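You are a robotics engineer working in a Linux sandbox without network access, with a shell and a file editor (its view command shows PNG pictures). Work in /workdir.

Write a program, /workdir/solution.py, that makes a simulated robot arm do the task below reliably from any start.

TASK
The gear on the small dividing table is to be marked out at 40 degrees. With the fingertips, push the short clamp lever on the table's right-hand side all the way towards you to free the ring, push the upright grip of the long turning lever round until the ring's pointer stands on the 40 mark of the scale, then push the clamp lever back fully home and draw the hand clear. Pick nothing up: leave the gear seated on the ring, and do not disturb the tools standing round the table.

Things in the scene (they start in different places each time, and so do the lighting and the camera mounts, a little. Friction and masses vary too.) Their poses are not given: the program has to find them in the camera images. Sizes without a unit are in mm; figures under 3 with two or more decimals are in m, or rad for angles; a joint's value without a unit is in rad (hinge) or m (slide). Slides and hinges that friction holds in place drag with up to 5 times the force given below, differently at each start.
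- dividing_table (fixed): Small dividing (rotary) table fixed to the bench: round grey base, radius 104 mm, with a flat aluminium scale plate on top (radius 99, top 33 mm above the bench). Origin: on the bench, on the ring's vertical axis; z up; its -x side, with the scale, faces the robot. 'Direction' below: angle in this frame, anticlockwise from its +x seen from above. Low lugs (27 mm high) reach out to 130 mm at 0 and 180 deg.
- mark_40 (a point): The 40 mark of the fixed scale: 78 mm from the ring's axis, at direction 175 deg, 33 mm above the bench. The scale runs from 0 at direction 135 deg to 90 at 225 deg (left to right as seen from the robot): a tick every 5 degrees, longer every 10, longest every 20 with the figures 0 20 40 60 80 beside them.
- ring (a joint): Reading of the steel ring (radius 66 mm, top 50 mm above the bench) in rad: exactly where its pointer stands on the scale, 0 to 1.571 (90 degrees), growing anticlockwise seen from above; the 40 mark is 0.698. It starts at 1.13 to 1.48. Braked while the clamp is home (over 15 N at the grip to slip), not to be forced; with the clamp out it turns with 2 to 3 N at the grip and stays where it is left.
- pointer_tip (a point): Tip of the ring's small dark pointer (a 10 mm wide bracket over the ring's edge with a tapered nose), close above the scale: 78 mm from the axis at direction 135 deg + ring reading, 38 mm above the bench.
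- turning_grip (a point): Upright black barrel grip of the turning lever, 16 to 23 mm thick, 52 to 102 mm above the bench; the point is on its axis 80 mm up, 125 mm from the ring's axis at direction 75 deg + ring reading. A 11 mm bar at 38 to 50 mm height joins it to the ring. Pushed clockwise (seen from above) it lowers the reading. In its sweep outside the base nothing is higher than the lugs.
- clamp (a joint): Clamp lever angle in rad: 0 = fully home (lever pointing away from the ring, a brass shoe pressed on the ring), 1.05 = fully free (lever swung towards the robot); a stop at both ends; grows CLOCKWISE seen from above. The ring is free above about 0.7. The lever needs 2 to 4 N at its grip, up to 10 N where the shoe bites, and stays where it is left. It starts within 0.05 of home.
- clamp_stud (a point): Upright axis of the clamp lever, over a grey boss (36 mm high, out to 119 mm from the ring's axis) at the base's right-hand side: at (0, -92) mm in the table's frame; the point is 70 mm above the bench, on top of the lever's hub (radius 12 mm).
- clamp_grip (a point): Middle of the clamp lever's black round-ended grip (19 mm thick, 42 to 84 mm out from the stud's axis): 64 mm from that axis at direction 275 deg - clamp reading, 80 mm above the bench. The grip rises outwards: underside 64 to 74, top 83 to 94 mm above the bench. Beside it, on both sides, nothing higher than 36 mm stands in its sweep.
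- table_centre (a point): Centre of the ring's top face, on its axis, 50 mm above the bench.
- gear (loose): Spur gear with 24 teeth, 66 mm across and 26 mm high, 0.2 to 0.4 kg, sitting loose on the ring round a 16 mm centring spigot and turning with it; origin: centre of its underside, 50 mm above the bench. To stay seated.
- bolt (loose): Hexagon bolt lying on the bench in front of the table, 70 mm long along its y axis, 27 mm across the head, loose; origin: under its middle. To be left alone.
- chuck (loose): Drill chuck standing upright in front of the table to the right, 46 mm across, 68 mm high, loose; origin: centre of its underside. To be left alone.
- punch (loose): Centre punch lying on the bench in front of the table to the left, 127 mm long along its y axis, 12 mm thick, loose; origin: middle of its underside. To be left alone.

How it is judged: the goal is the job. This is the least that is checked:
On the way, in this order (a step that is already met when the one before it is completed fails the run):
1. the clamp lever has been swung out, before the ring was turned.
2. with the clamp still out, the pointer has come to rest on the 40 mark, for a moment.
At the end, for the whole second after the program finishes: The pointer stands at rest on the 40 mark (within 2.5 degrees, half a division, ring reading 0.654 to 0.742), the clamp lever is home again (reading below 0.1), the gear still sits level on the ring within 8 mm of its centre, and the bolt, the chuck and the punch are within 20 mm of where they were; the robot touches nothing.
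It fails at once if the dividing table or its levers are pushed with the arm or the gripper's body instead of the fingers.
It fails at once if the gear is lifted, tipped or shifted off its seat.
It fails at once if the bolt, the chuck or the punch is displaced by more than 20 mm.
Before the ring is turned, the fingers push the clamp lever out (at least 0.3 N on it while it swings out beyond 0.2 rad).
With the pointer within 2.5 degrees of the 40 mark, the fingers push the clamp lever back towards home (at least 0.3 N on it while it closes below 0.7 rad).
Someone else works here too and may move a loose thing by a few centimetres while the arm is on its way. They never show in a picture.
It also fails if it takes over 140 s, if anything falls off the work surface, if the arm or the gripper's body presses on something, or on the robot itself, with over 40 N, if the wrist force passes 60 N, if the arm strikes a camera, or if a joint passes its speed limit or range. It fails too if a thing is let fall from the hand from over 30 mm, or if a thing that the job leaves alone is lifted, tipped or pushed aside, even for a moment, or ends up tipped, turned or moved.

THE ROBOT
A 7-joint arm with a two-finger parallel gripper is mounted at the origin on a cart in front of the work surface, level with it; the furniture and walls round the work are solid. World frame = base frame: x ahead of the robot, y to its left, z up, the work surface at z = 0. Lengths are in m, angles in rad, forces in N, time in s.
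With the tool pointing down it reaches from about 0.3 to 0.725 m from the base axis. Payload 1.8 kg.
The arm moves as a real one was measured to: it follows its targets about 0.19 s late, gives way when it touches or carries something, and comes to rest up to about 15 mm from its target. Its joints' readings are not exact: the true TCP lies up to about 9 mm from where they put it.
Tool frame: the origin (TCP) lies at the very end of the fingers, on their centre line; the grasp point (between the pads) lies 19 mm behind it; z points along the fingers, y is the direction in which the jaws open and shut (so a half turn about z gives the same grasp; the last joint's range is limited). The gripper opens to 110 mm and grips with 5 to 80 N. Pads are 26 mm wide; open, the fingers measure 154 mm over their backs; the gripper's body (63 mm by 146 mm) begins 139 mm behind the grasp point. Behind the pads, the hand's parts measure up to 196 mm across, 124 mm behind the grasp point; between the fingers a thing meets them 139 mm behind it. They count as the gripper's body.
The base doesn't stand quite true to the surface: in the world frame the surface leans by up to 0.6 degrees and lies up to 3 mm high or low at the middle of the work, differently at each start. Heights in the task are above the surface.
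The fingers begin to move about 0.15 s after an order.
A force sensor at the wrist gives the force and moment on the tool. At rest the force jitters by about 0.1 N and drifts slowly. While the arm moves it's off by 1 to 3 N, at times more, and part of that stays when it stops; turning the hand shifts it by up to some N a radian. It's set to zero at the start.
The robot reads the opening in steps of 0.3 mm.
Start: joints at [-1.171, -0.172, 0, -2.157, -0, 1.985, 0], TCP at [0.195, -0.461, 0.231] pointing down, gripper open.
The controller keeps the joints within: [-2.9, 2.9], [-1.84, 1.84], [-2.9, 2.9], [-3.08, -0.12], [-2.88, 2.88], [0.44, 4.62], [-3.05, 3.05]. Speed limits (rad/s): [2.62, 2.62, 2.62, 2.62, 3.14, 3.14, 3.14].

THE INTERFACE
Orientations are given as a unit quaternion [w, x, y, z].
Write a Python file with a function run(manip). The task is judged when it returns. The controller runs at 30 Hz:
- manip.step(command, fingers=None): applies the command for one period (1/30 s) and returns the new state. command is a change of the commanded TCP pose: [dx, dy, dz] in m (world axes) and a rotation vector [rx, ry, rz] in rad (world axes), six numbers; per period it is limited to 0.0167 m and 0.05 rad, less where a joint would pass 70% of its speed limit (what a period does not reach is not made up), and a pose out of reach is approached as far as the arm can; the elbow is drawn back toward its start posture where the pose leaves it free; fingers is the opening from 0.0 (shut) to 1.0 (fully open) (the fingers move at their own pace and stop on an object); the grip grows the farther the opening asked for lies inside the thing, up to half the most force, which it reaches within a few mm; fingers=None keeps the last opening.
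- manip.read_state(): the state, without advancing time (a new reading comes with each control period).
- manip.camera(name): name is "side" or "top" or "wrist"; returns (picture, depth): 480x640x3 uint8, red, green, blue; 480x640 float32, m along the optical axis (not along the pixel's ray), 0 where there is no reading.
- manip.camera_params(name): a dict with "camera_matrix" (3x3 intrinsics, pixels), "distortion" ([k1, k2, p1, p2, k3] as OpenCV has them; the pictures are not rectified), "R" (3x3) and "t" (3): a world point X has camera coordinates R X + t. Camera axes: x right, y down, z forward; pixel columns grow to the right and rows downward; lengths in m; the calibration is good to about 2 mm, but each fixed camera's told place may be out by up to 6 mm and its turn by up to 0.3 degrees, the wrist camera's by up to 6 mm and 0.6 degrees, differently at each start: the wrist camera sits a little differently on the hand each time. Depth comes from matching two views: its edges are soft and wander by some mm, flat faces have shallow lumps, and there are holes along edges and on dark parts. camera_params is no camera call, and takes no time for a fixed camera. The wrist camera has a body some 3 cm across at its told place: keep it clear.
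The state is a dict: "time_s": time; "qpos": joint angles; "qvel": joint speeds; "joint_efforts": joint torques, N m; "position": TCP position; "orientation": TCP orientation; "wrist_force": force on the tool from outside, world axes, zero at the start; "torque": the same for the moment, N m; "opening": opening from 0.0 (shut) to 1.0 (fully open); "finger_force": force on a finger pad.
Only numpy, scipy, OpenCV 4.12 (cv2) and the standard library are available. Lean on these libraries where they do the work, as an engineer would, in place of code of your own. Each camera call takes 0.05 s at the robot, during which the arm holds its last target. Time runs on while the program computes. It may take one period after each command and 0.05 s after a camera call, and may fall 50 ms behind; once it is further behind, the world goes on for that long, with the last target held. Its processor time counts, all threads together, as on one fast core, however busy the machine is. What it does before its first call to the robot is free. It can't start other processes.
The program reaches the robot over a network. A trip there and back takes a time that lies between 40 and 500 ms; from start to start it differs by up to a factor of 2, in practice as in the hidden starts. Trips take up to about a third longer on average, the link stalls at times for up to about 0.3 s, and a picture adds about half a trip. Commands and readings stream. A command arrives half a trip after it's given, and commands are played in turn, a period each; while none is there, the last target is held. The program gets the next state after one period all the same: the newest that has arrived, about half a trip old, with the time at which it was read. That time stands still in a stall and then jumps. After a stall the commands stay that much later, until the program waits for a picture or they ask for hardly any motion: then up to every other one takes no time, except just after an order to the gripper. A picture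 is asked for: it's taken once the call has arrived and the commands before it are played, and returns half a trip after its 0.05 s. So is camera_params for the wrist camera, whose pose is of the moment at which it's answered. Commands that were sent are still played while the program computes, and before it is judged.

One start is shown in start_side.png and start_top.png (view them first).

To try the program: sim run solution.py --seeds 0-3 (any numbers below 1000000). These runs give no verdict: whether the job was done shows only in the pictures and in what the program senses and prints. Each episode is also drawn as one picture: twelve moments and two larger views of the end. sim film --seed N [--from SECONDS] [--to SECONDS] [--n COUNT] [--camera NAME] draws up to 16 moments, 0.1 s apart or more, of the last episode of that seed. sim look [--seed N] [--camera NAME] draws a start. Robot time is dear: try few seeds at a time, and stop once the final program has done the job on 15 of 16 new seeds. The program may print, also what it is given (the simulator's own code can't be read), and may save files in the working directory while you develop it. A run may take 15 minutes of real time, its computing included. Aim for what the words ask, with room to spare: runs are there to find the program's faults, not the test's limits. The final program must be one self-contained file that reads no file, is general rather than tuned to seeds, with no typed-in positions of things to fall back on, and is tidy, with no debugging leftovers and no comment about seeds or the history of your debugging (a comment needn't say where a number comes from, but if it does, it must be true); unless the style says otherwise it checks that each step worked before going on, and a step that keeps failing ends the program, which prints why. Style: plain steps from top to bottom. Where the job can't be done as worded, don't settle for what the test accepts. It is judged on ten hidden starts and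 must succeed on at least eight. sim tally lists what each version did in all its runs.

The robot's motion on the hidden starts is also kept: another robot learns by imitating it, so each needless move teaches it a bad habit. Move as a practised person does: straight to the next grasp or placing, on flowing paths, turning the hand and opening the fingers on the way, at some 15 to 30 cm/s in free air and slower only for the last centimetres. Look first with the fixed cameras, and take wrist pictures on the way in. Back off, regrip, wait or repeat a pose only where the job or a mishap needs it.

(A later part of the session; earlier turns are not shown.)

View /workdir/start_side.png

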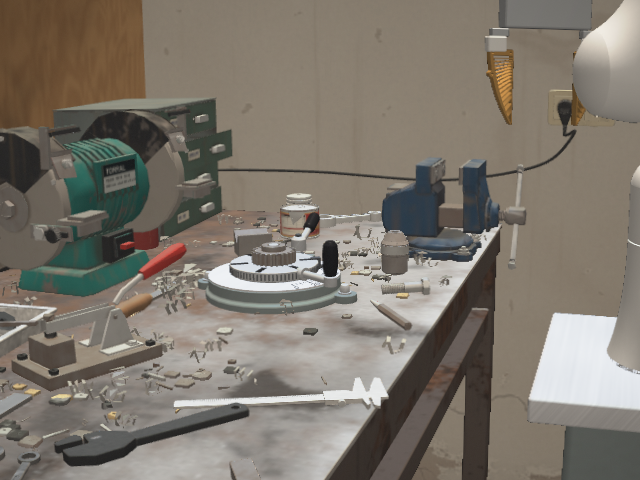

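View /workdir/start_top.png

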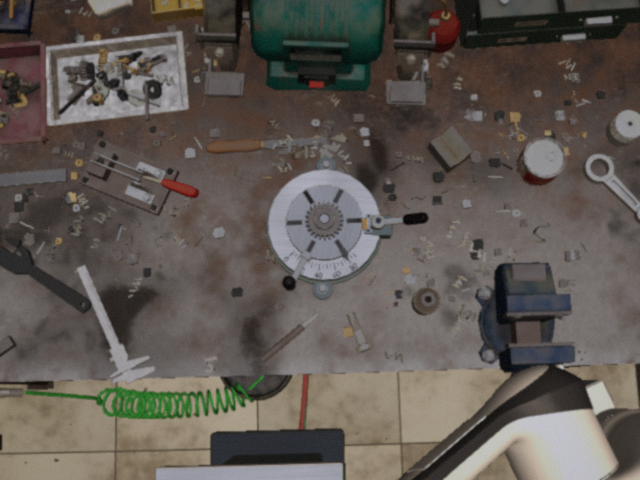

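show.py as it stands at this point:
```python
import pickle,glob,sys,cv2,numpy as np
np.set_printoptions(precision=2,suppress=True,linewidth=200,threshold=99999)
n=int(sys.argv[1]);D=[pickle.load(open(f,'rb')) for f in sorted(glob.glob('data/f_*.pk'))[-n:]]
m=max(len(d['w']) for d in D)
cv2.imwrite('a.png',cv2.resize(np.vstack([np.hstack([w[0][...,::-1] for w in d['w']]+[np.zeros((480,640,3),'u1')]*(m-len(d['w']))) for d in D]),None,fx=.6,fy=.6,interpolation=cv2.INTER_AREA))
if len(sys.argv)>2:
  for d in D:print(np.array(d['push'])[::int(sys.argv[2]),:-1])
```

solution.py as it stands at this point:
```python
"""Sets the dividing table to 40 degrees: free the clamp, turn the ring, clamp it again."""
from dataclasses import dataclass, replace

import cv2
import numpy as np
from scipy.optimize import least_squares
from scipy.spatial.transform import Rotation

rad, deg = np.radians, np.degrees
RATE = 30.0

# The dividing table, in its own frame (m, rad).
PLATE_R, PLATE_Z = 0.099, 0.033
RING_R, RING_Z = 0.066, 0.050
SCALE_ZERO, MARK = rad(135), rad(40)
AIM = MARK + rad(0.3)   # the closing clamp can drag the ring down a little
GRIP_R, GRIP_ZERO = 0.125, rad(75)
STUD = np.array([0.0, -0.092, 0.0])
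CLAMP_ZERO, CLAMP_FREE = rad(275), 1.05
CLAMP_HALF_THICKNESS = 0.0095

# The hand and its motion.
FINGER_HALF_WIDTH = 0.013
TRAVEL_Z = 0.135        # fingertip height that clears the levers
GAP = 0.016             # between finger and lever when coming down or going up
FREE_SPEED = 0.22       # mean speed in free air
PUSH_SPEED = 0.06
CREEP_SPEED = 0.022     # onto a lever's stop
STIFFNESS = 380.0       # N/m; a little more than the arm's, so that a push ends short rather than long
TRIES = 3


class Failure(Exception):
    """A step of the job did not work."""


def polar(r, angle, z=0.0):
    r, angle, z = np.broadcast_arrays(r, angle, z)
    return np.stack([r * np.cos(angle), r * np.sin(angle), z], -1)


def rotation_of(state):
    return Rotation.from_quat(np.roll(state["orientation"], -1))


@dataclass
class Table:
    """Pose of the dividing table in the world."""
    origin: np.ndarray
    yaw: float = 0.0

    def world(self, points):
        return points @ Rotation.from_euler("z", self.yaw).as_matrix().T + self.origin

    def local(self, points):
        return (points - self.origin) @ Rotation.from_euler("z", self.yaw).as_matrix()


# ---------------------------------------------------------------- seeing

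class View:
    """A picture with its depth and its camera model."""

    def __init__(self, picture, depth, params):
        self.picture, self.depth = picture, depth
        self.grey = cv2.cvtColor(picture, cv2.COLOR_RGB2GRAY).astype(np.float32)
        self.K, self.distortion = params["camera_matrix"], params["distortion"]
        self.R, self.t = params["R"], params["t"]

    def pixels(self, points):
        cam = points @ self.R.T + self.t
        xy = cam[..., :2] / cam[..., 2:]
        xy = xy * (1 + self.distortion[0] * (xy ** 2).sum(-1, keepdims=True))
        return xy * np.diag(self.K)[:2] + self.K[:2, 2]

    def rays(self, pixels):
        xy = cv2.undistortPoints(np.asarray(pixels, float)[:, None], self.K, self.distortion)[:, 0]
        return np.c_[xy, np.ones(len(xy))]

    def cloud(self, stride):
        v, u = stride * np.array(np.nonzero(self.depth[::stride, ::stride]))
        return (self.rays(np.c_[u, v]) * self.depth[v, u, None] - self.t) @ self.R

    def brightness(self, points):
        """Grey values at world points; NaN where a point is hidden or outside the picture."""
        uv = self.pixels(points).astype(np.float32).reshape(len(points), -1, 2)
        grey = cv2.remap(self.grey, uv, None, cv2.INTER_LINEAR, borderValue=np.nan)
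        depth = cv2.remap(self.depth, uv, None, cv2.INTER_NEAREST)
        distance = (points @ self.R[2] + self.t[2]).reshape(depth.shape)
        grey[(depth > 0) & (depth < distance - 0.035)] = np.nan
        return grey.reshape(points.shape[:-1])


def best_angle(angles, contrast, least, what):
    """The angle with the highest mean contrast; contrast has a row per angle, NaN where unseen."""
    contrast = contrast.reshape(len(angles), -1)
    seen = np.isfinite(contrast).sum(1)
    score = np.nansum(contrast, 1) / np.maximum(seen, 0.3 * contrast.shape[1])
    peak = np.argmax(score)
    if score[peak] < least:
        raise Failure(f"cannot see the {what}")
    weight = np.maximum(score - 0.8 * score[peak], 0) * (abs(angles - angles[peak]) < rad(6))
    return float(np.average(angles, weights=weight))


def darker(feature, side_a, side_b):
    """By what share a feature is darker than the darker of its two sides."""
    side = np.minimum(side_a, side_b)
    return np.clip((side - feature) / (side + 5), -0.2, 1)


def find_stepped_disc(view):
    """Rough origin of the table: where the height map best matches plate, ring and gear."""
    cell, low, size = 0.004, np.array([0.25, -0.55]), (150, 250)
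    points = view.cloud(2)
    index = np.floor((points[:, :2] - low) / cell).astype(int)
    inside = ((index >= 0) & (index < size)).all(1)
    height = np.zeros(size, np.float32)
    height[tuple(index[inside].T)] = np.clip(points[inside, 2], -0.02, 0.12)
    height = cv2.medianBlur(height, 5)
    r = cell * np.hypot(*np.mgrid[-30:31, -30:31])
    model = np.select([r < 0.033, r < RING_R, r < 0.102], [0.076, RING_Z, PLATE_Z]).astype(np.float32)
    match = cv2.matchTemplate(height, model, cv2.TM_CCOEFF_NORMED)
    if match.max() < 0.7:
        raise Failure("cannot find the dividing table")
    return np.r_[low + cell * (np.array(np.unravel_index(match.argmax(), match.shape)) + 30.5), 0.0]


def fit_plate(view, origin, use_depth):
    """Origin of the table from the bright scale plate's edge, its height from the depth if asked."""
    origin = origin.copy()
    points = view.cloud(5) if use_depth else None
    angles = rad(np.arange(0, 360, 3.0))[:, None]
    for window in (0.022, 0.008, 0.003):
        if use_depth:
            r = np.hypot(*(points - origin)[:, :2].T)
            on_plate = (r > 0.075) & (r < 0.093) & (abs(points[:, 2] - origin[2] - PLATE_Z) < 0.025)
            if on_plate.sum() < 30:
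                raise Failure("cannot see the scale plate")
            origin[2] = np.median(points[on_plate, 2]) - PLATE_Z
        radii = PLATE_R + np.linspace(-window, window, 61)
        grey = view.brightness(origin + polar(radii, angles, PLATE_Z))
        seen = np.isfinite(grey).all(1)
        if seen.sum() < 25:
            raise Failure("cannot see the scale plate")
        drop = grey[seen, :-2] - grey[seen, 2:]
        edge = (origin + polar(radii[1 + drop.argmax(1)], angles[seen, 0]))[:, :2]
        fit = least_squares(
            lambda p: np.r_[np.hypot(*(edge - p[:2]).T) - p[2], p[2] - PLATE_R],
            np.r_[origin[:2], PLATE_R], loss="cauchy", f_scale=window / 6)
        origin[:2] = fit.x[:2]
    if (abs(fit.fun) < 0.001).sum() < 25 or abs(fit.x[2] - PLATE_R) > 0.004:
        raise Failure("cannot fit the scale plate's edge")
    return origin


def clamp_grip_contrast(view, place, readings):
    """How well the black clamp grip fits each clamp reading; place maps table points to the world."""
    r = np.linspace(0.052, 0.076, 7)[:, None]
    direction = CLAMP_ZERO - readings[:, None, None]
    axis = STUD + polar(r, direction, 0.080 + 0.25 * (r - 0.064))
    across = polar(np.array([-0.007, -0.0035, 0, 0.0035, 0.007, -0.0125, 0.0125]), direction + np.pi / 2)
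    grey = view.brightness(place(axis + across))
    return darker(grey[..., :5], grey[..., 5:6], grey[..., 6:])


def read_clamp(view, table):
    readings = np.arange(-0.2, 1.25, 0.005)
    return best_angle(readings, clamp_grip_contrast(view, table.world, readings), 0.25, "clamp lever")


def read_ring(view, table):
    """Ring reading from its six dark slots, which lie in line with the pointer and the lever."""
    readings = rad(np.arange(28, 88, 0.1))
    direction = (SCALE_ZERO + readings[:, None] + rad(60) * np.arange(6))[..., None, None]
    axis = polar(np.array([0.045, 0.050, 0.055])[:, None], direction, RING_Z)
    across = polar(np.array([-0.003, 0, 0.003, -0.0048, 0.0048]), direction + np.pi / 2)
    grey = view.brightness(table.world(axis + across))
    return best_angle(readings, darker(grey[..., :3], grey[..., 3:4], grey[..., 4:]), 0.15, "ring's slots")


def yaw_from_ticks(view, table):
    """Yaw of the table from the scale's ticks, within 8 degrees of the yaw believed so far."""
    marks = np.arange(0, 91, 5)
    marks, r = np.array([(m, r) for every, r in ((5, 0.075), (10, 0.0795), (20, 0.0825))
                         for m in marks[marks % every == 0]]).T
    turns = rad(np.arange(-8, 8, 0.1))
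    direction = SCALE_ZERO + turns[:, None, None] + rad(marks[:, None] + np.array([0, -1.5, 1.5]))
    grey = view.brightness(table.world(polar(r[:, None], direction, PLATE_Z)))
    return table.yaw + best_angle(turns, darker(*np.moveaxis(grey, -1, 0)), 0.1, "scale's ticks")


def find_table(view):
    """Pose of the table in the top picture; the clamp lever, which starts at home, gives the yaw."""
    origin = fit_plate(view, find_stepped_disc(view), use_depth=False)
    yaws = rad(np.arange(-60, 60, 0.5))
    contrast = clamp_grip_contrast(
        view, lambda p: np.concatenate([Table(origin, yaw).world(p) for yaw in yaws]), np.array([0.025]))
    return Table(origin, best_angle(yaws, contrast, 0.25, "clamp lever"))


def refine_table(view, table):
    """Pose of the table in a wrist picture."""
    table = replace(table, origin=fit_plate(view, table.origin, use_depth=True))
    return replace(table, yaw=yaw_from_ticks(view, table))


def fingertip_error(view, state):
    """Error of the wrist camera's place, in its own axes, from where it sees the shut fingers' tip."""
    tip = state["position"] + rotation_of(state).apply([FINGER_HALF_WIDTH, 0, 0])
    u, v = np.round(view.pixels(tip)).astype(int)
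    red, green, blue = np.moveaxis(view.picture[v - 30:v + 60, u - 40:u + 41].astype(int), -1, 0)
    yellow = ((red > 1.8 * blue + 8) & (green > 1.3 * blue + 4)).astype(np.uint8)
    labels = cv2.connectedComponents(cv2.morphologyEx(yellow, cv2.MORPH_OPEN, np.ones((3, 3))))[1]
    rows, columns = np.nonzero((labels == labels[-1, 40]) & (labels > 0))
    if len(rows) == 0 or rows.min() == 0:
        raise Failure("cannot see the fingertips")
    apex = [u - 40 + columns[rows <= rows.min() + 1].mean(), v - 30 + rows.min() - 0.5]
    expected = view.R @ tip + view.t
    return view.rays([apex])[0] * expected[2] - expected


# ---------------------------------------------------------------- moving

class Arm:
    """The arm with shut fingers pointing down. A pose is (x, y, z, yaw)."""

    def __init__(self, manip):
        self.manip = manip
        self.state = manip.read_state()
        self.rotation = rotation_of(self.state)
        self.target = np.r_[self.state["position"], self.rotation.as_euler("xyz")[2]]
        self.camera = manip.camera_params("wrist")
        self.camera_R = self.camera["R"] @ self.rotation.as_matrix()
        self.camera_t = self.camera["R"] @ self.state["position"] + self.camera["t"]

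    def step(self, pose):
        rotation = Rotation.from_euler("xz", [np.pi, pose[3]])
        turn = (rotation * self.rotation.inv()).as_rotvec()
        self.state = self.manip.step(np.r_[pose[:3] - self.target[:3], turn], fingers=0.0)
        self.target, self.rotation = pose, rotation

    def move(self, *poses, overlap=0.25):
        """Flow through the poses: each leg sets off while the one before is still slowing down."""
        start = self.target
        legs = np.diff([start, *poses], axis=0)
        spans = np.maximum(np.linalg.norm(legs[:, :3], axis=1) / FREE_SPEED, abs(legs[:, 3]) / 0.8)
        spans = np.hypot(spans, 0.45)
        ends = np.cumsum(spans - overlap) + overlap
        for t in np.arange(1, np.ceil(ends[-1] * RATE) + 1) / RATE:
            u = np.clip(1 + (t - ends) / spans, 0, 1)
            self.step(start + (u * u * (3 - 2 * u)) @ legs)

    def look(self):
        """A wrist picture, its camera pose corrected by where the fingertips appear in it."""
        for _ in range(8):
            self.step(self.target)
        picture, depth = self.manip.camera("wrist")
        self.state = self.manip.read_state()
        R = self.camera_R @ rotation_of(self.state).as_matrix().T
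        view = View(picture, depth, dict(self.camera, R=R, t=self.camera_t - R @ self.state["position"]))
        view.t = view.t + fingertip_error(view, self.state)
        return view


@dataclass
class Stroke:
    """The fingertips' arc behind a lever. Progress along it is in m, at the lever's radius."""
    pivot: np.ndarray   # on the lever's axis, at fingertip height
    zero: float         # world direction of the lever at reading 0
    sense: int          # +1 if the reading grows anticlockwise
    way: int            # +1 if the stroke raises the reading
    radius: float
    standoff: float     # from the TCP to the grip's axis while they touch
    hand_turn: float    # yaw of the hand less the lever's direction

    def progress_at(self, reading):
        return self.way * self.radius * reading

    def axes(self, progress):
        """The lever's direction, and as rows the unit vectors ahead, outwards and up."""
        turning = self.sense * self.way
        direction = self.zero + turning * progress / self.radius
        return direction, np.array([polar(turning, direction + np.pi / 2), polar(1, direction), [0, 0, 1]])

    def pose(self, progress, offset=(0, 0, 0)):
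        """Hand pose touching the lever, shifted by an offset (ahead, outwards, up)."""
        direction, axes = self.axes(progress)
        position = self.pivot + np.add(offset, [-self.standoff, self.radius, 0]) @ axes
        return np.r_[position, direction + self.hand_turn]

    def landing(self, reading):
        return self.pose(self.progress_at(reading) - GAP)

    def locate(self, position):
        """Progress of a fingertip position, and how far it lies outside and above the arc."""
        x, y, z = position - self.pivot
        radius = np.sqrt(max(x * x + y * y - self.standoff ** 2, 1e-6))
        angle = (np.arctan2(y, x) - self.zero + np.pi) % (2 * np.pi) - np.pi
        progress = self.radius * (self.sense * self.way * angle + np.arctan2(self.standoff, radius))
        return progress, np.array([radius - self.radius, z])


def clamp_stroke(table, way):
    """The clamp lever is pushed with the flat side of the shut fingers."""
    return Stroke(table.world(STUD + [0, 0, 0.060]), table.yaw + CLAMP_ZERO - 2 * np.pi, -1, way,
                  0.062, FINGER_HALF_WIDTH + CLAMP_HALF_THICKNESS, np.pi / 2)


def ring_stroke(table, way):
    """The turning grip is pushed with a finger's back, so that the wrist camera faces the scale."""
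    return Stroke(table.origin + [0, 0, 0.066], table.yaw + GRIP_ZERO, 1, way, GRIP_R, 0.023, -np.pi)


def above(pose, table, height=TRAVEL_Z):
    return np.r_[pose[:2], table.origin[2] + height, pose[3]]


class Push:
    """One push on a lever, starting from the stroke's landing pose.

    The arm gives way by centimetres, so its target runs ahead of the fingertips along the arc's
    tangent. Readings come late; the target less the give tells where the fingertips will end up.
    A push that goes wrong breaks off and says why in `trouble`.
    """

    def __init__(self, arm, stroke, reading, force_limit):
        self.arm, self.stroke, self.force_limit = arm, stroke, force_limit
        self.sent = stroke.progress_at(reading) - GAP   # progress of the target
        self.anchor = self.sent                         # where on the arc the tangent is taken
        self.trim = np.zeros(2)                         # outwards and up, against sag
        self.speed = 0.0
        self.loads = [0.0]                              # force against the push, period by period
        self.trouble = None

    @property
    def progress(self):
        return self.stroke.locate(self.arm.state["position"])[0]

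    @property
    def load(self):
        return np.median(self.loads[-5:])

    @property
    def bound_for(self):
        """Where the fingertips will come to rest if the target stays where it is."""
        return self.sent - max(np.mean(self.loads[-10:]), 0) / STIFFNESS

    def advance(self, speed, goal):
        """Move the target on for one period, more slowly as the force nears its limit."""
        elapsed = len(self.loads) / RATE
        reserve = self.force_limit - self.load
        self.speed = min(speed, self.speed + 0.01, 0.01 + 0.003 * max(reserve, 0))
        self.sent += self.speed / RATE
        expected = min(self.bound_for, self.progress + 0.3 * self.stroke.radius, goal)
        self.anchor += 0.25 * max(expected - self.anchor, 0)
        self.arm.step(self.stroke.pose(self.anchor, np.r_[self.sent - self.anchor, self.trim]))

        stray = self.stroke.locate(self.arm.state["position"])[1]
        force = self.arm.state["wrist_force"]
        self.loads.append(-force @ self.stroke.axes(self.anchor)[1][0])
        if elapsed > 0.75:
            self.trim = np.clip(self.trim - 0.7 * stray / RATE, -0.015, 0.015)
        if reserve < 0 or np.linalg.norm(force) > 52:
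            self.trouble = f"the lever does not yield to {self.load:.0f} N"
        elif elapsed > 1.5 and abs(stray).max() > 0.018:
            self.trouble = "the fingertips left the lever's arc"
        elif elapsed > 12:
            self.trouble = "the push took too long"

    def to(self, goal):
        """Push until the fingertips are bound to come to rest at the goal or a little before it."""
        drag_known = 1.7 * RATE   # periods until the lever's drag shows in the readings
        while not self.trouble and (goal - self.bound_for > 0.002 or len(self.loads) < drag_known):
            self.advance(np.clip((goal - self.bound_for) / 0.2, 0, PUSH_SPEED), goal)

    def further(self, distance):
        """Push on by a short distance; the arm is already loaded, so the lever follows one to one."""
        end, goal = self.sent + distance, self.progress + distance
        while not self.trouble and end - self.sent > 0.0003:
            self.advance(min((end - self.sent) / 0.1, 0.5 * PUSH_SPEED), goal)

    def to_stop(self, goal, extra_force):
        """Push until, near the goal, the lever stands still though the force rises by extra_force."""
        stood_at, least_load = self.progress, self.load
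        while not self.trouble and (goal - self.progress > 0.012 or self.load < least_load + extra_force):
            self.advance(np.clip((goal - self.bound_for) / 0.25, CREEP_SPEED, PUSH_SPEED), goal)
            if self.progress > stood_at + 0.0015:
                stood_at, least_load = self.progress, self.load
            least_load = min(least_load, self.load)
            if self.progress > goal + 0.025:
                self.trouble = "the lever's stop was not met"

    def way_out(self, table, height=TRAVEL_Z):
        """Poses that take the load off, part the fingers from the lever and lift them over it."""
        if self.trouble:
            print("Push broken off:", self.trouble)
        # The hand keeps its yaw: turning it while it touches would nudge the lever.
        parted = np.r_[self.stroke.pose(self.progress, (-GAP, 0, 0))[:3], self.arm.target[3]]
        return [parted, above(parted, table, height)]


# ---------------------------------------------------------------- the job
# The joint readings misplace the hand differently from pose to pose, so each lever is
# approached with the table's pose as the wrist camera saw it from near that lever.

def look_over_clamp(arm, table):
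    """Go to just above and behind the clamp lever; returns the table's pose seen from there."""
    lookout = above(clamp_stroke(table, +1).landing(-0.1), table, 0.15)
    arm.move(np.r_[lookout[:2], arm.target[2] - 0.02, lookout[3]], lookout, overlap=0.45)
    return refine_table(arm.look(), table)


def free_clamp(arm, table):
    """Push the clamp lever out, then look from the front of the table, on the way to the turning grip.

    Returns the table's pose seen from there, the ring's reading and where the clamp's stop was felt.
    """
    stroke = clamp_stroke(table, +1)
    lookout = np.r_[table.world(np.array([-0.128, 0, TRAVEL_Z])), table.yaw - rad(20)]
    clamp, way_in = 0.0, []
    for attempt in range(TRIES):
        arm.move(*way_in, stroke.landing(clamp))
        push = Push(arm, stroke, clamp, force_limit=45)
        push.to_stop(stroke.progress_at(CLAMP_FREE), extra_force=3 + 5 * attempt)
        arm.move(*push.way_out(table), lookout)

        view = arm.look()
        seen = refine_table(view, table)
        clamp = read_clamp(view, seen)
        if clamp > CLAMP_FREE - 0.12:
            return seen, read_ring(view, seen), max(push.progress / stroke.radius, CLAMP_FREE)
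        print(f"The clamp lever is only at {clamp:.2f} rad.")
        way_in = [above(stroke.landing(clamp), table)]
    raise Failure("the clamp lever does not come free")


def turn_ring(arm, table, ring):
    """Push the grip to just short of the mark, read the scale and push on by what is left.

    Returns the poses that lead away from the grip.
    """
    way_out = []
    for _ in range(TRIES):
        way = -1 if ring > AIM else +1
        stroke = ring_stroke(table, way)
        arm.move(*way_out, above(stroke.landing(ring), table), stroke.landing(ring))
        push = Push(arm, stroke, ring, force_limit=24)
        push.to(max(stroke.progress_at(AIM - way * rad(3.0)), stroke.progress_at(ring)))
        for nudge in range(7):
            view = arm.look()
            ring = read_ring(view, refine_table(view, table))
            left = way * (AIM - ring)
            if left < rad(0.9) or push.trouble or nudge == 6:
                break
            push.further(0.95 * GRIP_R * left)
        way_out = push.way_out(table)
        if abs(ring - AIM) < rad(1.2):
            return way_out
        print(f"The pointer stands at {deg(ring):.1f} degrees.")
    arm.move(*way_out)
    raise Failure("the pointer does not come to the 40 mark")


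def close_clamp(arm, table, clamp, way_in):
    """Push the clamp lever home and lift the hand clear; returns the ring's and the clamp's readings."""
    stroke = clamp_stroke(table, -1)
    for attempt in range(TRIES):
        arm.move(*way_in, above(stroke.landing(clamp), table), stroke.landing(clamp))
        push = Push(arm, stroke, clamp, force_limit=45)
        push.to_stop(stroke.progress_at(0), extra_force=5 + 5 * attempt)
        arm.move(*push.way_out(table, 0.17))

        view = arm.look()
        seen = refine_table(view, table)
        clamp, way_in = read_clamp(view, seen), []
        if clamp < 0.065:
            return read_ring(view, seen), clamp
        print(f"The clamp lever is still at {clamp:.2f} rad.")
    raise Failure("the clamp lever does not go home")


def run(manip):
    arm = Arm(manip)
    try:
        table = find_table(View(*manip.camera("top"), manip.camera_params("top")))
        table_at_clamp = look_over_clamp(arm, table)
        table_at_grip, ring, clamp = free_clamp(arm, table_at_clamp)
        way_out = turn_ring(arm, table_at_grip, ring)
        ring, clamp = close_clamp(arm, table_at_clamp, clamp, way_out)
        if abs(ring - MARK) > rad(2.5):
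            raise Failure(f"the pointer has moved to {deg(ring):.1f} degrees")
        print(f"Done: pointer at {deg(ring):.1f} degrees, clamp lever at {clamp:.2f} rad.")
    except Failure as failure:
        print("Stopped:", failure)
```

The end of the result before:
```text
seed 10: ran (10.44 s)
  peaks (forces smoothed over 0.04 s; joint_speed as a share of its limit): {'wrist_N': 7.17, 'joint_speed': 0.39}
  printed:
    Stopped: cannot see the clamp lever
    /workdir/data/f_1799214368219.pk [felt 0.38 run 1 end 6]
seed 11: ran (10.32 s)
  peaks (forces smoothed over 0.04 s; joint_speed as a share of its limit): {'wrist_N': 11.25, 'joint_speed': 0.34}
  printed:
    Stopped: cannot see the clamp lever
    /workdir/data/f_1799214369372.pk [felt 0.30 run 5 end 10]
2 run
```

```bash
cd /workdir; python3 - <<'E'
s=open('solution.py').read()
def rep(a,b):
    global s
    assert s.count(a)==1,a
    s=s.replace(a,b)
rep('''    readings = np.arange(-0.2, 1.25, 0.005)
    return best_angle(readings, clamp_grip_contrast(view, table.world, readings), 0.25, "clamp lever")
''','''    """Clamp reading from its black grip; NaN if the grip is not in sight."""
    readings = np.arange(-0.2, 1.25, 0.005)
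    try:
        return best_angle(readings, clamp_grip_contrast(view, table.world, readings), 0.25, "clamp lever")
    except Failure:
        return np.nan
''')
rep("np.array([-0.128, 0, TRAVEL_Z])","np.array([-0.124, 0, 0.145])")
rep('''    clamp, way_in = 0.0, []
    for attempt in range(TRIES):
        arm.move(*way_in, stroke.landing(clamp))
        push = Push(arm, stroke, clamp, force_limit=45)
''','''    way_in = []
    for attempt in range(TRIES):
        arm.move(*way_in, stroke.landing(0))
        push = Push(arm, stroke, 0, force_limit=45)
''')
rep('''        clamp = read_clamp(view, seen)
        if clamp > CLAMP_FREE - 0.12:
''','''        if read_clamp(view, seen) > CLAMP_FREE - 0.12:
''')
rep('''        print(f"The clamp lever is only at {clamp:.2f} rad.")
        way_in = [above(stroke.landing(clamp), table)]
''','''        print("The clamp lever is not all the way out.")
        way_in = [above(stroke.landing(0), table)]
''')
rep('''def close_clamp(arm, table, clamp, way_in):''','''def close_clamp(arm, table, outer_stop, way_in):''')
rep('''    stroke = clamp_stroke(table, -1)
''','''    stroke = clamp_stroke(table, -1)
    landing = stroke.landing(outer_stop)
''')
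rep('''        arm.move(*way_in, above(stroke.landing(clamp), table), stroke.landing(clamp))
        push = Push(arm, stroke, clamp, force_limit=45)
''','''        arm.move(*way_in, above(landing, table), landing)
        push = Push(arm, stroke, outer_stop, force_limit=45)
''')
rep('''print(f"The clamp lever is still at {clamp:.2f} rad.")''','''print("The clamp lever is not home.")''')
rep("table_at_grip, ring, clamp = free_clamp","table_at_grip, ring, outer_stop = free_clamp")
rep("table_at_clamp, clamp, way_out","table_at_clamp, outer_stop, way_out")
open('solution.py','w').write(s)
d=open('dbg.py').read()
open('dbg.py','w').write(s+open('harness.txt').read()+d[d.index('\n_f,_ts='):])
E
sim run dbg.py --seeds 10-11 | grep -v drawn
```

```text
seed 10: ran (53.95 s)
  peaks (forces smoothed over 0.04 s; joint_speed as a share of its limit): {'wrist_N': 23.19, 'joint_speed': 0.42}
  printed:
    The clamp lever is not all the way out.
    The pointer stands at 37.1 degrees.
    The pointer stands at 42.3 degrees.
    The clamp lever is not home.
    Done: pointer at 40.2 degrees, clamp lever at -0.03 rad.
    /workdir/data/f_1799214447626.pk [felt 0.38 run 1 end 6] clamp nan [felt 1.25 run 8 end 14] clamp 1.05 ring 75.5 ring 44.8 ring 37.1 [felt 0.62 run 3 end 3] ring 42.3 [felt 0.64 run 3 end 3] ring 42.4 ring 42.3 ring 42.3 ring 42.3 ring 41.0 [felt 0.69 run 0 end 3] [felt 0.85 run 3 end 6] clamp 0.44 [felt 0.03 run 13 end 18] clamp -0.03 ring 40.2
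seed 11: ran (48.82 s)
  peaks (forces smoothed over 0.04 s; joint_speed as a share of its limit): {'wrist_N': 28.49, 'joint_speed': 0.41}
  printed:
    The clamp lever is not all the way out.
    The pointer stands at 36.9 degrees.
    The clamp lever is not home.
    Done: pointer at 40.3 degrees, clamp lever at -0.02 rad.
    /workdir/data/f_1799214448617.pk [felt 0.30 run 5 end 10] clamp nan [felt 1.26 run 13 end 19] clamp 1.04 ring 72.0 ring 44.5 ring 36.9 [felt 0.61 run 9 end 9] ring 37.9 ring 40.1 [felt 0.60 run 5 end 8] [felt 0.91 run 5 end 10] clamp 0.43 [felt 0.04 run 18 end 22] clamp -0.02 ring 40.3
2 run
```

```bash
cd /workdir; python3 - <<'E'
s=open('solution.py').read()
def rep(a,b):
    global s
    assert s.count(a)==1,a
    s=s.replace(a,b)
rep('''            ring = read_ring(view, refine_table(view, table))
            left''','''            table = refine_table(view, table)
            ring = read_ring(view, table)
            left''')
rep("GRIP_R, 0.023, -np.pi","GRIP_R, 0.025, -np.pi")
rep("AIM - way * rad(3.0)","AIM - way * rad(2.5)")
open('solution.py','w').write(s)
d=open('dbg.py').read()
open('dbg.py','w').write(s+open('harness.txt').read()+d[d.index('\n_f,_ts='):].replace("in (1,3)","in ()"))
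E
sim run dbg.py --seeds 10 | grep -v drawn; cat solution.py
```

```text
seed 10: ran (33.04 s)
  peaks (forces smoothed over 0.04 s; joint_speed as a share of its limit): {'wrist_N': 17.04, 'joint_speed': 0.35}
  printed:
    The pointer stands at 37.2 degrees.
    Done: pointer at 39.6 degrees, clamp lever at -0.03 rad.
    /workdir/data/f_1799214500056.pk [felt 1.24 run 6 end 9] clamp 1.05 ring 75.6 ring 45.5 ring 37.2 [felt 0.61 run 3 end 3] ring 37.3 ring 38.6 ring 40.1 [felt 0.69 run 1 end 2] [felt 0.04 run 8 end 12] clamp -0.03 ring 39.6
1 run
"""Sets the dividing table to 40 degrees: free the clamp, turn the ring, clamp it again."""
from dataclasses import dataclass, replace

import cv2
import numpy as np
from scipy.optimize import least_squares
from scipy.spatial.transform import Rotation

rad, deg = np.radians, np.degrees
RATE = 30.0

# The dividing table, in its own frame (m, rad).
PLATE_R, PLATE_Z = 0.099, 0.033
RING_R, RING_Z = 0.066, 0.050
SCALE_ZERO, MARK = rad(135), rad(40)
AIM = MARK + rad(0.3)   # the closing clamp can drag the ring down a little
GRIP_R, GRIP_ZERO = 0.125, rad(75)
STUD = np.array([0.0, -0.092, 0.0])
CLAMP_ZERO, CLAMP_FREE = rad(275), 1.05
CLAMP_HALF_THICKNESS = 0.0095

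# The hand and its motion.
FINGER_HALF_WIDTH = 0.013
TRAVEL_Z = 0.135        # fingertip height that clears the levers
GAP = 0.016             # between finger and lever when coming down or going up
FREE_SPEED = 0.22       # mean speed in free air
PUSH_SPEED = 0.06
CREEP_SPEED = 0.022     # onto a lever's stop
STIFFNESS = 380.0       # N/m; a little more than the arm's, so that a push ends short rather than long
TRIES = 3


class Failure(Exception):
    """A step of the job did not work."""


def polar(r, angle, z=0.0):
    r, angle, z = np.broadcast_arrays(r, angle, z)
    return np.stack([r * np.cos(angle), r * np.sin(angle), z], -1)


def rotation_of(state):
    return Rotation.from_quat(np.roll(state["orientation"], -1))


@dataclass
class Table:
    """Pose of the dividing table in the world."""
    origin: np.ndarray
    yaw: float = 0.0

    def world(self, points):
        return points @ Rotation.from_euler("z", self.yaw).as_matrix().T + self.origin

    def local(self, points):
        return (points - self.origin) @ Rotation.from_euler("z", self.yaw).as_matrix()


# ---------------------------------------------------------------- seeing

class View:
    """A picture with its depth and its camera model."""

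    def __init__(self, picture, depth, params):
        self.picture, self.depth = picture, depth
        self.grey = cv2.cvtColor(picture, cv2.COLOR_RGB2GRAY).astype(np.float32)
        self.K, self.distortion = params["camera_matrix"], params["distortion"]
        self.R, self.t = params["R"], params["t"]

    def pixels(self, points):
        cam = points @ self.R.T + self.t
        xy = cam[..., :2] / cam[..., 2:]
        xy = xy * (1 + self.distortion[0] * (xy ** 2).sum(-1, keepdims=True))
        return xy * np.diag(self.K)[:2] + self.K[:2, 2]

    def rays(self, pixels):
        xy = cv2.undistortPoints(np.asarray(pixels, float)[:, None], self.K, self.distortion)[:, 0]
        return np.c_[xy, np.ones(len(xy))]

    def cloud(self, stride):
        v, u = stride * np.array(np.nonzero(self.depth[::stride, ::stride]))
        return (self.rays(np.c_[u, v]) * self.depth[v, u, None] - self.t) @ self.R

    def brightness(self, points):
        """Grey values at world points; NaN where a point is hidden or outside the picture."""
        uv = self.pixels(points).astype(np.float32).reshape(len(points), -1, 2)
        grey = cv2.remap(self.grey, uv, None, cv2.INTER_LINEAR, borderValue=np.nan)
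        depth = cv2.remap(self.depth, uv, None, cv2.INTER_NEAREST)
        distance = (points @ self.R[2] + self.t[2]).reshape(depth.shape)
        grey[(depth > 0) & (depth < distance - 0.035)] = np.nan
        return grey.reshape(points.shape[:-1])


def best_angle(angles, contrast, least, what):
    """The angle with the highest mean contrast; contrast has a row per angle, NaN where unseen."""
    contrast = contrast.reshape(len(angles), -1)
    seen = np.isfinite(contrast).sum(1)
    score = np.nansum(contrast, 1) / np.maximum(seen, 0.3 * contrast.shape[1])
    peak = np.argmax(score)
    if score[peak] < least:
        raise Failure(f"cannot see the {what}")
    weight = np.maximum(score - 0.8 * score[peak], 0) * (abs(angles - angles[peak]) < rad(6))
    return float(np.average(angles, weights=weight))


def darker(feature, side_a, side_b):
    """By what share a feature is darker than the darker of its two sides."""
    side = np.minimum(side_a, side_b)
    return np.clip((side - feature) / (side + 5), -0.2, 1)


def find_stepped_disc(view):
    """Rough origin of the table: where the height map best matches plate, ring and gear."""
    cell, low, size = 0.004, np.array([0.25, -0.55]), (150, 250)
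    points = view.cloud(2)
    index = np.floor((points[:, :2] - low) / cell).astype(int)
    inside = ((index >= 0) & (index < size)).all(1)
    height = np.zeros(size, np.float32)
    height[tuple(index[inside].T)] = np.clip(points[inside, 2], -0.02, 0.12)
    height = cv2.medianBlur(height, 5)
    r = cell * np.hypot(*np.mgrid[-30:31, -30:31])
    model = np.select([r < 0.033, r < RING_R, r < 0.102], [0.076, RING_Z, PLATE_Z]).astype(np.float32)
    match = cv2.matchTemplate(height, model, cv2.TM_CCOEFF_NORMED)
    if match.max() < 0.7:
        raise Failure("cannot find the dividing table")
    return np.r_[low + cell * (np.array(np.unravel_index(match.argmax(), match.shape)) + 30.5), 0.0]


def fit_plate(view, origin, use_depth):
    """Origin of the table from the bright scale plate's edge, its height from the depth if asked."""
    origin = origin.copy()
    points = view.cloud(5) if use_depth else None
    angles = rad(np.arange(0, 360, 3.0))[:, None]
    for window in (0.022, 0.008, 0.003):
        if use_depth:
            r = np.hypot(*(points - origin)[:, :2].T)
            on_plate = (r > 0.075) & (r < 0.093) & (abs(points[:, 2] - origin[2] - PLATE_Z) < 0.025)
            if on_plate.sum() < 30:
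                raise Failure("cannot see the scale plate")
            origin[2] = np.median(points[on_plate, 2]) - PLATE_Z
        radii = PLATE_R + np.linspace(-window, window, 61)
        grey = view.brightness(origin + polar(radii, angles, PLATE_Z))
        seen = np.isfinite(grey).all(1)
        if seen.sum() < 25:
            raise Failure("cannot see the scale plate")
        drop = grey[seen, :-2] - grey[seen, 2:]
        edge = (origin + polar(radii[1 + drop.argmax(1)], angles[seen, 0]))[:, :2]
        fit = least_squares(
            lambda p: np.r_[np.hypot(*(edge - p[:2]).T) - p[2], p[2] - PLATE_R],
            np.r_[origin[:2], PLATE_R], loss="cauchy", f_scale=window / 6)
        origin[:2] = fit.x[:2]
    if (abs(fit.fun) < 0.001).sum() < 25 or abs(fit.x[2] - PLATE_R) > 0.004:
        raise Failure("cannot fit the scale plate's edge")
    return origin


def clamp_grip_contrast(view, place, readings):
    """How well the black clamp grip fits each clamp reading; place maps table points to the world."""
    r = np.linspace(0.052, 0.076, 7)[:, None]
    direction = CLAMP_ZERO - readings[:, None, None]
    axis = STUD + polar(r, direction, 0.080 + 0.25 * (r - 0.064))
    across = polar(np.array([-0.007, -0.0035, 0, 0.0035, 0.007, -0.0125, 0.0125]), direction + np.pi / 2)
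    grey = view.brightness(place(axis + across))
    return darker(grey[..., :5], grey[..., 5:6], grey[..., 6:])


def read_clamp(view, table):
    """Clamp reading from its black grip; NaN if the grip is not in sight."""
    readings = np.arange(-0.2, 1.25, 0.005)
    try:
        return best_angle(readings, clamp_grip_contrast(view, table.world, readings), 0.25, "clamp lever")
    except Failure:
        return np.nan


def read_ring(view, table):
    """Ring reading from its six dark slots, which lie in line with the pointer and the lever."""
    readings = rad(np.arange(28, 88, 0.1))
    direction = (SCALE_ZERO + readings[:, None] + rad(60) * np.arange(6))[..., None, None]
    axis = polar(np.array([0.045, 0.050, 0.055])[:, None], direction, RING_Z)
    across = polar(np.array([-0.003, 0, 0.003, -0.0048, 0.0048]), direction + np.pi / 2)
    grey = view.brightness(table.world(axis + across))
    return best_angle(readings, darker(grey[..., :3], grey[..., 3:4], grey[..., 4:]), 0.15, "ring's slots")


def yaw_from_ticks(view, table):
    """Yaw of the table from the scale's ticks, within 8 degrees of the yaw believed so far."""
    marks = np.arange(0, 91, 5)
    marks, r = np.array([(m, r) for every, r in ((5, 0.075), (10, 0.0795), (20, 0.0825))
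                         for m in marks[marks % every == 0]]).T
    turns = rad(np.arange(-8, 8, 0.1))
    direction = SCALE_ZERO + turns[:, None, None] + rad(marks[:, None] + np.array([0, -1.5, 1.5]))
    grey = view.brightness(table.world(polar(r[:, None], direction, PLATE_Z)))
    return table.yaw + best_angle(turns, darker(*np.moveaxis(grey, -1, 0)), 0.1, "scale's ticks")


def find_table(view):
    """Pose of the table in the top picture; the clamp lever, which starts at home, gives the yaw."""
    origin = fit_plate(view, find_stepped_disc(view), use_depth=False)
    yaws = rad(np.arange(-60, 60, 0.5))
    contrast = clamp_grip_contrast(
        view, lambda p: np.concatenate([Table(origin, yaw).world(p) for yaw in yaws]), np.array([0.025]))
    return Table(origin, best_angle(yaws, contrast, 0.25, "clamp lever"))


def refine_table(view, table):
    """Pose of the table in a wrist picture."""
    table = replace(table, origin=fit_plate(view, table.origin, use_depth=True))
    return replace(table, yaw=yaw_from_ticks(view, table))


def fingertip_error(view, state):
    """Error of the wrist camera's place, in its own axes, from where it sees the shut fingers' tip."""
    tip = state["position"] + rotation_of(state).apply([FINGER_HALF_WIDTH, 0, 0])
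    u, v = np.round(view.pixels(tip)).astype(int)
    red, green, blue = np.moveaxis(view.picture[v - 30:v + 60, u - 40:u + 41].astype(int), -1, 0)
    yellow = ((red > 1.8 * blue + 8) & (green > 1.3 * blue + 4)).astype(np.uint8)
    labels = cv2.connectedComponents(cv2.morphologyEx(yellow, cv2.MORPH_OPEN, np.ones((3, 3))))[1]
    rows, columns = np.nonzero((labels == labels[-1, 40]) & (labels > 0))
    if len(rows) == 0 or rows.min() == 0:
        raise Failure("cannot see the fingertips")
    apex = [u - 40 + columns[rows <= rows.min() + 1].mean(), v - 30 + rows.min() - 0.5]
    expected = view.R @ tip + view.t
    return view.rays([apex])[0] * expected[2] - expected


# ---------------------------------------------------------------- moving

class Arm:
    """The arm with shut fingers pointing down. A pose is (x, y, z, yaw)."""

    def __init__(self, manip):
        self.manip = manip
        self.state = manip.read_state()
        self.rotation = rotation_of(self.state)
        self.target = np.r_[self.state["position"], self.rotation.as_euler("xyz")[2]]
        self.camera = manip.camera_params("wrist")
        self.camera_R = self.camera["R"] @ self.rotation.as_matrix()
        self.camera_t = self.camera["R"] @ self.state["position"] + self.camera["t"]

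    def step(self, pose):
        rotation = Rotation.from_euler("xz", [np.pi, pose[3]])
        turn = (rotation * self.rotation.inv()).as_rotvec()
        self.state = self.manip.step(np.r_[pose[:3] - self.target[:3], turn], fingers=0.0)
        self.target, self.rotation = pose, rotation

    def move(self, *poses, overlap=0.25):
        """Flow through the poses: each leg sets off while the one before is still slowing down."""
        start = self.target
        legs = np.diff([start, *poses], axis=0)
        spans = np.maximum(np.linalg.norm(legs[:, :3], axis=1) / FREE_SPEED, abs(legs[:, 3]) / 0.8)
        spans = np.hypot(spans, 0.45)
        ends = np.cumsum(spans - overlap) + overlap
        for t in np.arange(1, np.ceil(ends[-1] * RATE) + 1) / RATE:
            u = np.clip(1 + (t - ends) / spans, 0, 1)
            self.step(start + (u * u * (3 - 2 * u)) @ legs)

    def look(self):
        """A wrist picture, its camera pose corrected by where the fingertips appear in it."""
        for _ in range(8):
            self.step(self.target)
        picture, depth = self.manip.camera("wrist")
        self.state = self.manip.read_state()
        R = self.camera_R @ rotation_of(self.state).as_matrix().T
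        view = View(picture, depth, dict(self.camera, R=R, t=self.camera_t - R @ self.state["position"]))
        view.t = view.t + fingertip_error(view, self.state)
        return view


@dataclass
class Stroke:
    """The fingertips' arc behind a lever. Progress along it is in m, at the lever's radius."""
    pivot: np.ndarray   # on the lever's axis, at fingertip height
    zero: float         # world direction of the lever at reading 0
    sense: int          # +1 if the reading grows anticlockwise
    way: int            # +1 if the stroke raises the reading
    radius: float
    standoff: float     # from the TCP to the grip's axis while they touch
    hand_turn: float    # yaw of the hand less the lever's direction

    def progress_at(self, reading):
        return self.way * self.radius * reading

    def axes(self, progress):
        """The lever's direction, and as rows the unit vectors ahead, outwards and up."""
        turning = self.sense * self.way
        direction = self.zero + turning * progress / self.radius
        return direction, np.array([polar(turning, direction + np.pi / 2), polar(1, direction), [0, 0, 1]])

    def pose(self, progress, offset=(0, 0, 0)):
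        """Hand pose touching the lever, shifted by an offset (ahead, outwards, up)."""
        direction, axes = self.axes(progress)
        position = self.pivot + np.add(offset, [-self.standoff, self.radius, 0]) @ axes
        return np.r_[position, direction + self.hand_turn]

    def landing(self, reading):
        return self.pose(self.progress_at(reading) - GAP)

    def locate(self, position):
        """Progress of a fingertip position, and how far it lies outside and above the arc."""
        x, y, z = position - self.pivot
        radius = np.sqrt(max(x * x + y * y - self.standoff ** 2, 1e-6))
        angle = (np.arctan2(y, x) - self.zero + np.pi) % (2 * np.pi) - np.pi
        progress = self.radius * (self.sense * self.way * angle + np.arctan2(self.standoff, radius))
        return progress, np.array([radius - self.radius, z])


def clamp_stroke(table, way):
    """The clamp lever is pushed with the flat side of the shut fingers."""
    return Stroke(table.world(STUD + [0, 0, 0.060]), table.yaw + CLAMP_ZERO - 2 * np.pi, -1, way,
                  0.062, FINGER_HALF_WIDTH + CLAMP_HALF_THICKNESS, np.pi / 2)


def ring_stroke(table, way):
    """The turning grip is pushed with a finger's back, so that the wrist camera faces the scale."""
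    return Stroke(table.origin + [0, 0, 0.066], table.yaw + GRIP_ZERO, 1, way, GRIP_R, 0.025, -np.pi)


def above(pose, table, height=TRAVEL_Z):
    return np.r_[pose[:2], table.origin[2] + height, pose[3]]


class Push:
    """One push on a lever, starting from the stroke's landing pose.

    The arm gives way by centimetres, so its target runs ahead of the fingertips along the arc's
    tangent. Readings come late; the target less the give tells where the fingertips will end up.
    A push that goes wrong breaks off and says why in `trouble`.
    """

    def __init__(self, arm, stroke, reading, force_limit):
        self.arm, self.stroke, self.force_limit = arm, stroke, force_limit
        self.sent = stroke.progress_at(reading) - GAP   # progress of the target
        self.anchor = self.sent                         # where on the arc the tangent is taken
        self.trim = np.zeros(2)                         # outwards and up, against sag
        self.speed = 0.0
        self.loads = [0.0]                              # force against the push, period by period
        self.trouble = None

    @property
    def progress(self):
        return self.stroke.locate(self.arm.state["position"])[0]

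    @property
    def load(self):
        return np.median(self.loads[-5:])

    @property
    def bound_for(self):
        """Where the fingertips will come to rest if the target stays where it is."""
        return self.sent - max(np.mean(self.loads[-10:]), 0) / STIFFNESS

    def advance(self, speed, goal):
        """Move the target on for one period, more slowly as the force nears its limit."""
        elapsed = len(self.loads) / RATE
        reserve = self.force_limit - self.load
        self.speed = min(speed, self.speed + 0.01, 0.01 + 0.003 * max(reserve, 0))
        self.sent += self.speed / RATE
        expected = min(self.bound_for, self.progress + 0.3 * self.stroke.radius, goal)
        self.anchor += 0.25 * max(expected - self.anchor, 0)
        self.arm.step(self.stroke.pose(self.anchor, np.r_[self.sent - self.anchor, self.trim]))

        stray = self.stroke.locate(self.arm.state["position"])[1]
        force = self.arm.state["wrist_force"]
        self.loads.append(-force @ self.stroke.axes(self.anchor)[1][0])
        if elapsed > 0.75:
            self.trim = np.clip(self.trim - 0.7 * stray / RATE, -0.015, 0.015)
        if reserve < 0 or np.linalg.norm(force) > 52:
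            self.trouble = f"the lever does not yield to {self.load:.0f} N"
        elif elapsed > 1.5 and abs(stray).max() > 0.018:
            self.trouble = "the fingertips left the lever's arc"
        elif elapsed > 12:
            self.trouble = "the push took too long"

    def to(self, goal):
        """Push until the fingertips are bound to come to rest at the goal or a little before it."""
        drag_known = 1.7 * RATE   # periods until the lever's drag shows in the readings
        while not self.trouble and (goal - self.bound_for > 0.002 or len(self.loads) < drag_known):
            self.advance(np.clip((goal - self.bound_for) / 0.2, 0, PUSH_SPEED), goal)

    def further(self, distance):
        """Push on by a short distance; the arm is already loaded, so the lever follows one to one."""
        end, goal = self.sent + distance, self.progress + distance
        while not self.trouble and end - self.sent > 0.0003:
            self.advance(min((end - self.sent) / 0.1, 0.5 * PUSH_SPEED), goal)

    def to_stop(self, goal, extra_force):
        """Push until, near the goal, the lever stands still though the force rises by extra_force."""
        stood_at, least_load = self.progress, self.load
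        while not self.trouble and (goal - self.progress > 0.012 or self.load < least_load + extra_force):
            self.advance(np.clip((goal - self.bound_for) / 0.25, CREEP_SPEED, PUSH_SPEED), goal)
            if self.progress > stood_at + 0.0015:
                stood_at, least_load = self.progress, self.load
            least_load = min(least_load, self.load)
            if self.progress > goal + 0.025:
                self.trouble = "the lever's stop was not met"

    def way_out(self, table, height=TRAVEL_Z):
        """Poses that take the load off, part the fingers from the lever and lift them over it."""
        if self.trouble:
            print("Push broken off:", self.trouble)
        # The hand keeps its yaw: turning it while it touches would nudge the lever.
        parted = np.r_[self.stroke.pose(self.progress, (-GAP, 0, 0))[:3], self.arm.target[3]]
        return [parted, above(parted, table, height)]


# ---------------------------------------------------------------- the job
# The joint readings misplace the hand differently from pose to pose, so each lever is
# approached with the table's pose as the wrist camera saw it from near that lever.

def look_over_clamp(arm, table):
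    """Go to just above and behind the clamp lever; returns the table's pose seen from there."""
    lookout = above(clamp_stroke(table, +1).landing(-0.1), table, 0.15)
    arm.move(np.r_[lookout[:2], arm.target[2] - 0.02, lookout[3]], lookout, overlap=0.45)
    return refine_table(arm.look(), table)


def free_clamp(arm, table):
    """Push the clamp lever out, then look from the front of the table, on the way to the turning grip.

    Returns the table's pose seen from there, the ring's reading and where the clamp's stop was felt.
    """
    stroke = clamp_stroke(table, +1)
    lookout = np.r_[table.world(np.array([-0.124, 0, 0.145])), table.yaw - rad(20)]
    way_in = []
    for attempt in range(TRIES):
        arm.move(*way_in, stroke.landing(0))
        push = Push(arm, stroke, 0, force_limit=45)
        push.to_stop(stroke.progress_at(CLAMP_FREE), extra_force=3 + 5 * attempt)
        arm.move(*push.way_out(table), lookout)

        view = arm.look()
        seen = refine_table(view, table)
        if read_clamp(view, seen) > CLAMP_FREE - 0.12:
            return seen, read_ring(view, seen), max(push.progress / stroke.radius, CLAMP_FREE)
        print("The clamp lever is not all the way out.")
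        way_in = [above(stroke.landing(0), table)]
    raise Failure("the clamp lever does not come free")


def turn_ring(arm, table, ring):
    """Push the grip to just short of the mark, read the scale and push on by what is left.

    Returns the poses that lead away from the grip.
    """
    way_out = []
    for _ in range(TRIES):
        way = -1 if ring > AIM else +1
        stroke = ring_stroke(table, way)
        arm.move(*way_out, above(stroke.landing(ring), table), stroke.landing(ring))
        push = Push(arm, stroke, ring, force_limit=24)
        push.to(max(stroke.progress_at(AIM - way * rad(2.5)), stroke.progress_at(ring)))
        for nudge in range(7):
            view = arm.look()
            table = refine_table(view, table)
            ring = read_ring(view, table)
            left = way * (AIM - ring)
            if left < rad(0.9) or push.trouble or nudge == 6:
                break
            push.further(0.95 * GRIP_R * left)
        way_out = push.way_out(table)
        if abs(ring - AIM) < rad(1.2):
            return way_out
        print(f"The pointer stands at {deg(ring):.1f} degrees.")
    arm.move(*way_out)
    raise Failure("the pointer does not come to the 40 mark")


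def close_clamp(arm, table, outer_stop, way_in):
    """Push the clamp lever home and lift the hand clear; returns the ring's and the clamp's readings."""
    stroke = clamp_stroke(table, -1)
    landing = stroke.landing(outer_stop)
    for attempt in range(TRIES):
        arm.move(*way_in, above(landing, table), landing)
        push = Push(arm, stroke, outer_stop, force_limit=45)
        push.to_stop(stroke.progress_at(0), extra_force=5 + 5 * attempt)
        arm.move(*push.way_out(table, 0.17))

        view = arm.look()
        seen = refine_table(view, table)
        clamp, way_in = read_clamp(view, seen), []
        if clamp < 0.065:
            return read_ring(view, seen), clamp
        print("The clamp lever is not home.")
    raise Failure("the clamp lever does not go home")


def run(manip):
    arm = Arm(manip)
    try:
        table = find_table(View(*manip.camera("top"), manip.camera_params("top")))
        table_at_clamp = look_over_clamp(arm, table)
        table_at_grip, ring, outer_stop = free_clamp(arm, table_at_clamp)
        way_out = turn_ring(arm, table_at_grip, ring)
        ring, clamp = close_clamp(arm, table_at_clamp, outer_stop, way_out)
        if abs(ring - MARK) > rad(2.5):
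            raise Failure(f"the pointer has moved to {deg(ring):.1f} degrees")
        print(f"Done: pointer at {deg(ring):.1f} degrees, clamp lever at {clamp:.2f} rad.")
    except Failure as failure:
        print("Stopped:", failure)
```

```bash
cd /workdir; python3 - <<'E'
s=open('solution.py').read()
def rep(a,b):
    global s
    assert s.count(a)==1,a
    s=s.replace(a,b)
rep('''
    def local(self, points):
        return (points - self.origin) @ Rotation.from_euler("z", self.yaw).as_matrix()
''','')
rep('''    red, green, blue = np.moveaxis(view.picture[v - 30:v + 60, u - 40:u + 41].astype(int), -1, 0)
    yellow = ((red > 1.8 * blue + 8) & (green > 1.3 * blue + 4)).astype(np.uint8)
''','''    expected = view.R @ tip + view.t
    window = np.s_[v - 30:v + 60, u - 40:u + 41]
    red, green, blue = np.moveaxis(view.picture[window].astype(int), -1, 0)
    near = (view.depth[window] > 0) & (view.depth[window] < expected[2] + 0.03)
    yellow = cv2.dilate(near.astype(np.uint8), np.ones((13, 13)))
    yellow &= (red > 1.8 * blue + 8) & (green > 1.3 * blue + 4)
''')
rep('''    expected = view.R @ tip + view.t
    return view.rays''','''    return view.rays''')
rep('''        self.camera_t = self.camera["R"] @ self.state["position"] + self.camera["t"]
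''','''        self.camera_t = self.camera["R"] @ self.state["position"] + self.camera["t"]
        self.camera_error = None
''')
rep('''        view.t = view.t + fingertip_error(view, self.state)
''','''        if self.camera_error is None:
            self.camera_error = fingertip_error(view, self.state)
        view.t = view.t + self.camera_error
''')
rep("corrected by where the fingertips appear in it.","corrected by where the fingertips appear in the first one.")
rep("self.anchor += 0.25 * max(expected - self.anchor, 0)","self.anchor += np.clip(0.25 * (expected - self.anchor), 0, 0.04 * self.stroke.radius)")
open('solution.py','w').write(s)
E
cat > c9.py <<'E'
import pickle,glob
from solution import *
np.set_printoptions(precision=1,suppress=True,linewidth=200)
for f in sorted(glob.glob('data/f_*.pk')):
    d=pickle.load(open(f,'rb'))
    print(np.array([fingertip_error(View(*w[:3]),w[3])[:2]*1e3 for w in d['w'][:5]]).ravel(), 'reach %.3f'%np.hypot(*np.array(d['log'])[:,1:3].T).max())
E
python3 c9.py; sim run solution.py --seeds 100-107
```

```text
[ 0. -0.  0. -0.  0. -0.  0. -0.] reach 0.717
[ 0.  0.  0.  0. -0. -0.  0. -0.  0. -0.] reach 0.719
[-0.  0.  0. -0.  0.  0. -0.  0. -0.  0.] reach 0.683
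[ 0.  0.  0.  0. -0.  0. -0.  0. -0. -0.] reach 0.693
[-0.  0.  0. -0.  0.  0. -0. -0. -0. -0.] reach 0.678
[-0. -0.  0. -0. -0. -0. -0.  0.  0.  0.] reach 0.663
[-0.  0.  0.  0. -0.  0.  0.  0.  0.  0.] reach 0.681
[ 0.  0. -0. -0. -0.  0. -0. -0.  0. -0.] reach 0.662
[ 0. -0.  0. -0.  0. -0.  0. -0.  0. -0.] reach 0.690
[ 0. -0.  0. -0.  0.  0.  0.  0.  0. -0.] reach 0.663
[ 0.  0.  0.  0. -0. -0. -0.  0. -0.  0.] reach 0.736
[-0. -0.  0.  0. -0.  0.  0.  0. -0.  0.] reach 0.673
[-0.  0.  0.  0. -0.  0.  0.  0.  0.  0.] reach 0.686
[ 0. -0.  0. -0.] reach 0.700
[-0.  0.  0.  0.] reach 0.643
[ 0. -0.  0. -0.  0. -0.  0. -0. -0.  0.] reach 0.706
[-0.  0.  0. -0. -0. -0.  0. -0.  0. -0.] reach 0.660
[ 0. -0. -0. -0.  0. -0. -0.  0.  0.  0.] reach 0.700
seed 100: ran (28.93 s)
  peaks (forces smoothed over 0.04 s; joint_speed as a share of its limit): {'wrist_N': 15.99, 'joint_speed': 0.36}
  printed:
    Done: pointer at 40.3 degrees, clamp lever at -0.03 rad.
seed 101: ran (31.55 s)
  peaks (forces smoothed over 0.04 s; joint_speed as a share of its limit): {'wrist_N': 18.95, 'joint_speed': 0.36}
  printed:
    Done: pointer at 40.6 degrees, clamp lever at -0.02 rad.
seed 102: ran (27.12 s)
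  peaks (forces smoothed over 0.04 s; joint_speed as a share of its limit): {'wrist_N': 19.67, 'joint_speed': 0.36}
  printed:
    Done: pointer at 41.1 degrees, clamp lever at -0.02 rad.
seed 103: ran (27.08 s)
  peaks (forces smoothed over 0.04 s; joint_speed as a share of its limit): {'wrist_N': 18.54, 'joint_speed': 0.4}
  printed:
    Done: pointer at 40.6 degrees, clamp lever at -0.03 rad.
seed 104: ran (26.94 s)
  peaks (forces smoothed over 0.04 s; joint_speed as a share of its limit): {'wrist_N': 20.99, 'joint_speed': 0.34}
  printed:
    Done: pointer at 40.3 degrees, clamp lever at -0.03 rad.
seed 105: ran (28.74 s)
  peaks (forces smoothed over 0.04 s; joint_speed as a share of its limit): {'wrist_N': 15.8, 'joint_speed': 0.37}
  printed:
    Done: pointer at 40.5 degrees, clamp lever at -0.04 rad.
seed 106: ran (27.09 s)
  peaks (forces smoothed over 0.04 s; joint_speed as a share of its limit): {'wrist_N': 17.57, 'joint_speed': 0.33}
  printed:
    Done: pointer at 39.6 degrees, clamp lever at -0.01 rad.
seed 107: ran (29.22 s)
  peaks (forces smoothed over 0.04 s; joint_speed as a share of its limit): {'wrist_N': 16.73, 'joint_speed': 0.34}
  printed:
    Done: pointer at 41.3 degrees, clamp lever at -0.03 rad.
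seed 100 drawn, picture: /workdir/pics/film_38_100.png
seed 101 drawn, picture: /workdir/pics/film_38_101.png
seed 102 drawn, picture: /workdir/pics/film_38_102.png
seed 103 drawn, picture: /workdir/pics/film_38_103.png
seed 104 drawn, picture: /workdir/pics/film_38_104.png
seed 105 drawn, picture: /workdir/pics/film_38_105.png
seed 106 drawn, picture: /workdir/pics/film_38_106.png
seed 107 drawn, picture: /workdir/pics/film_38_107.png
8 run
```

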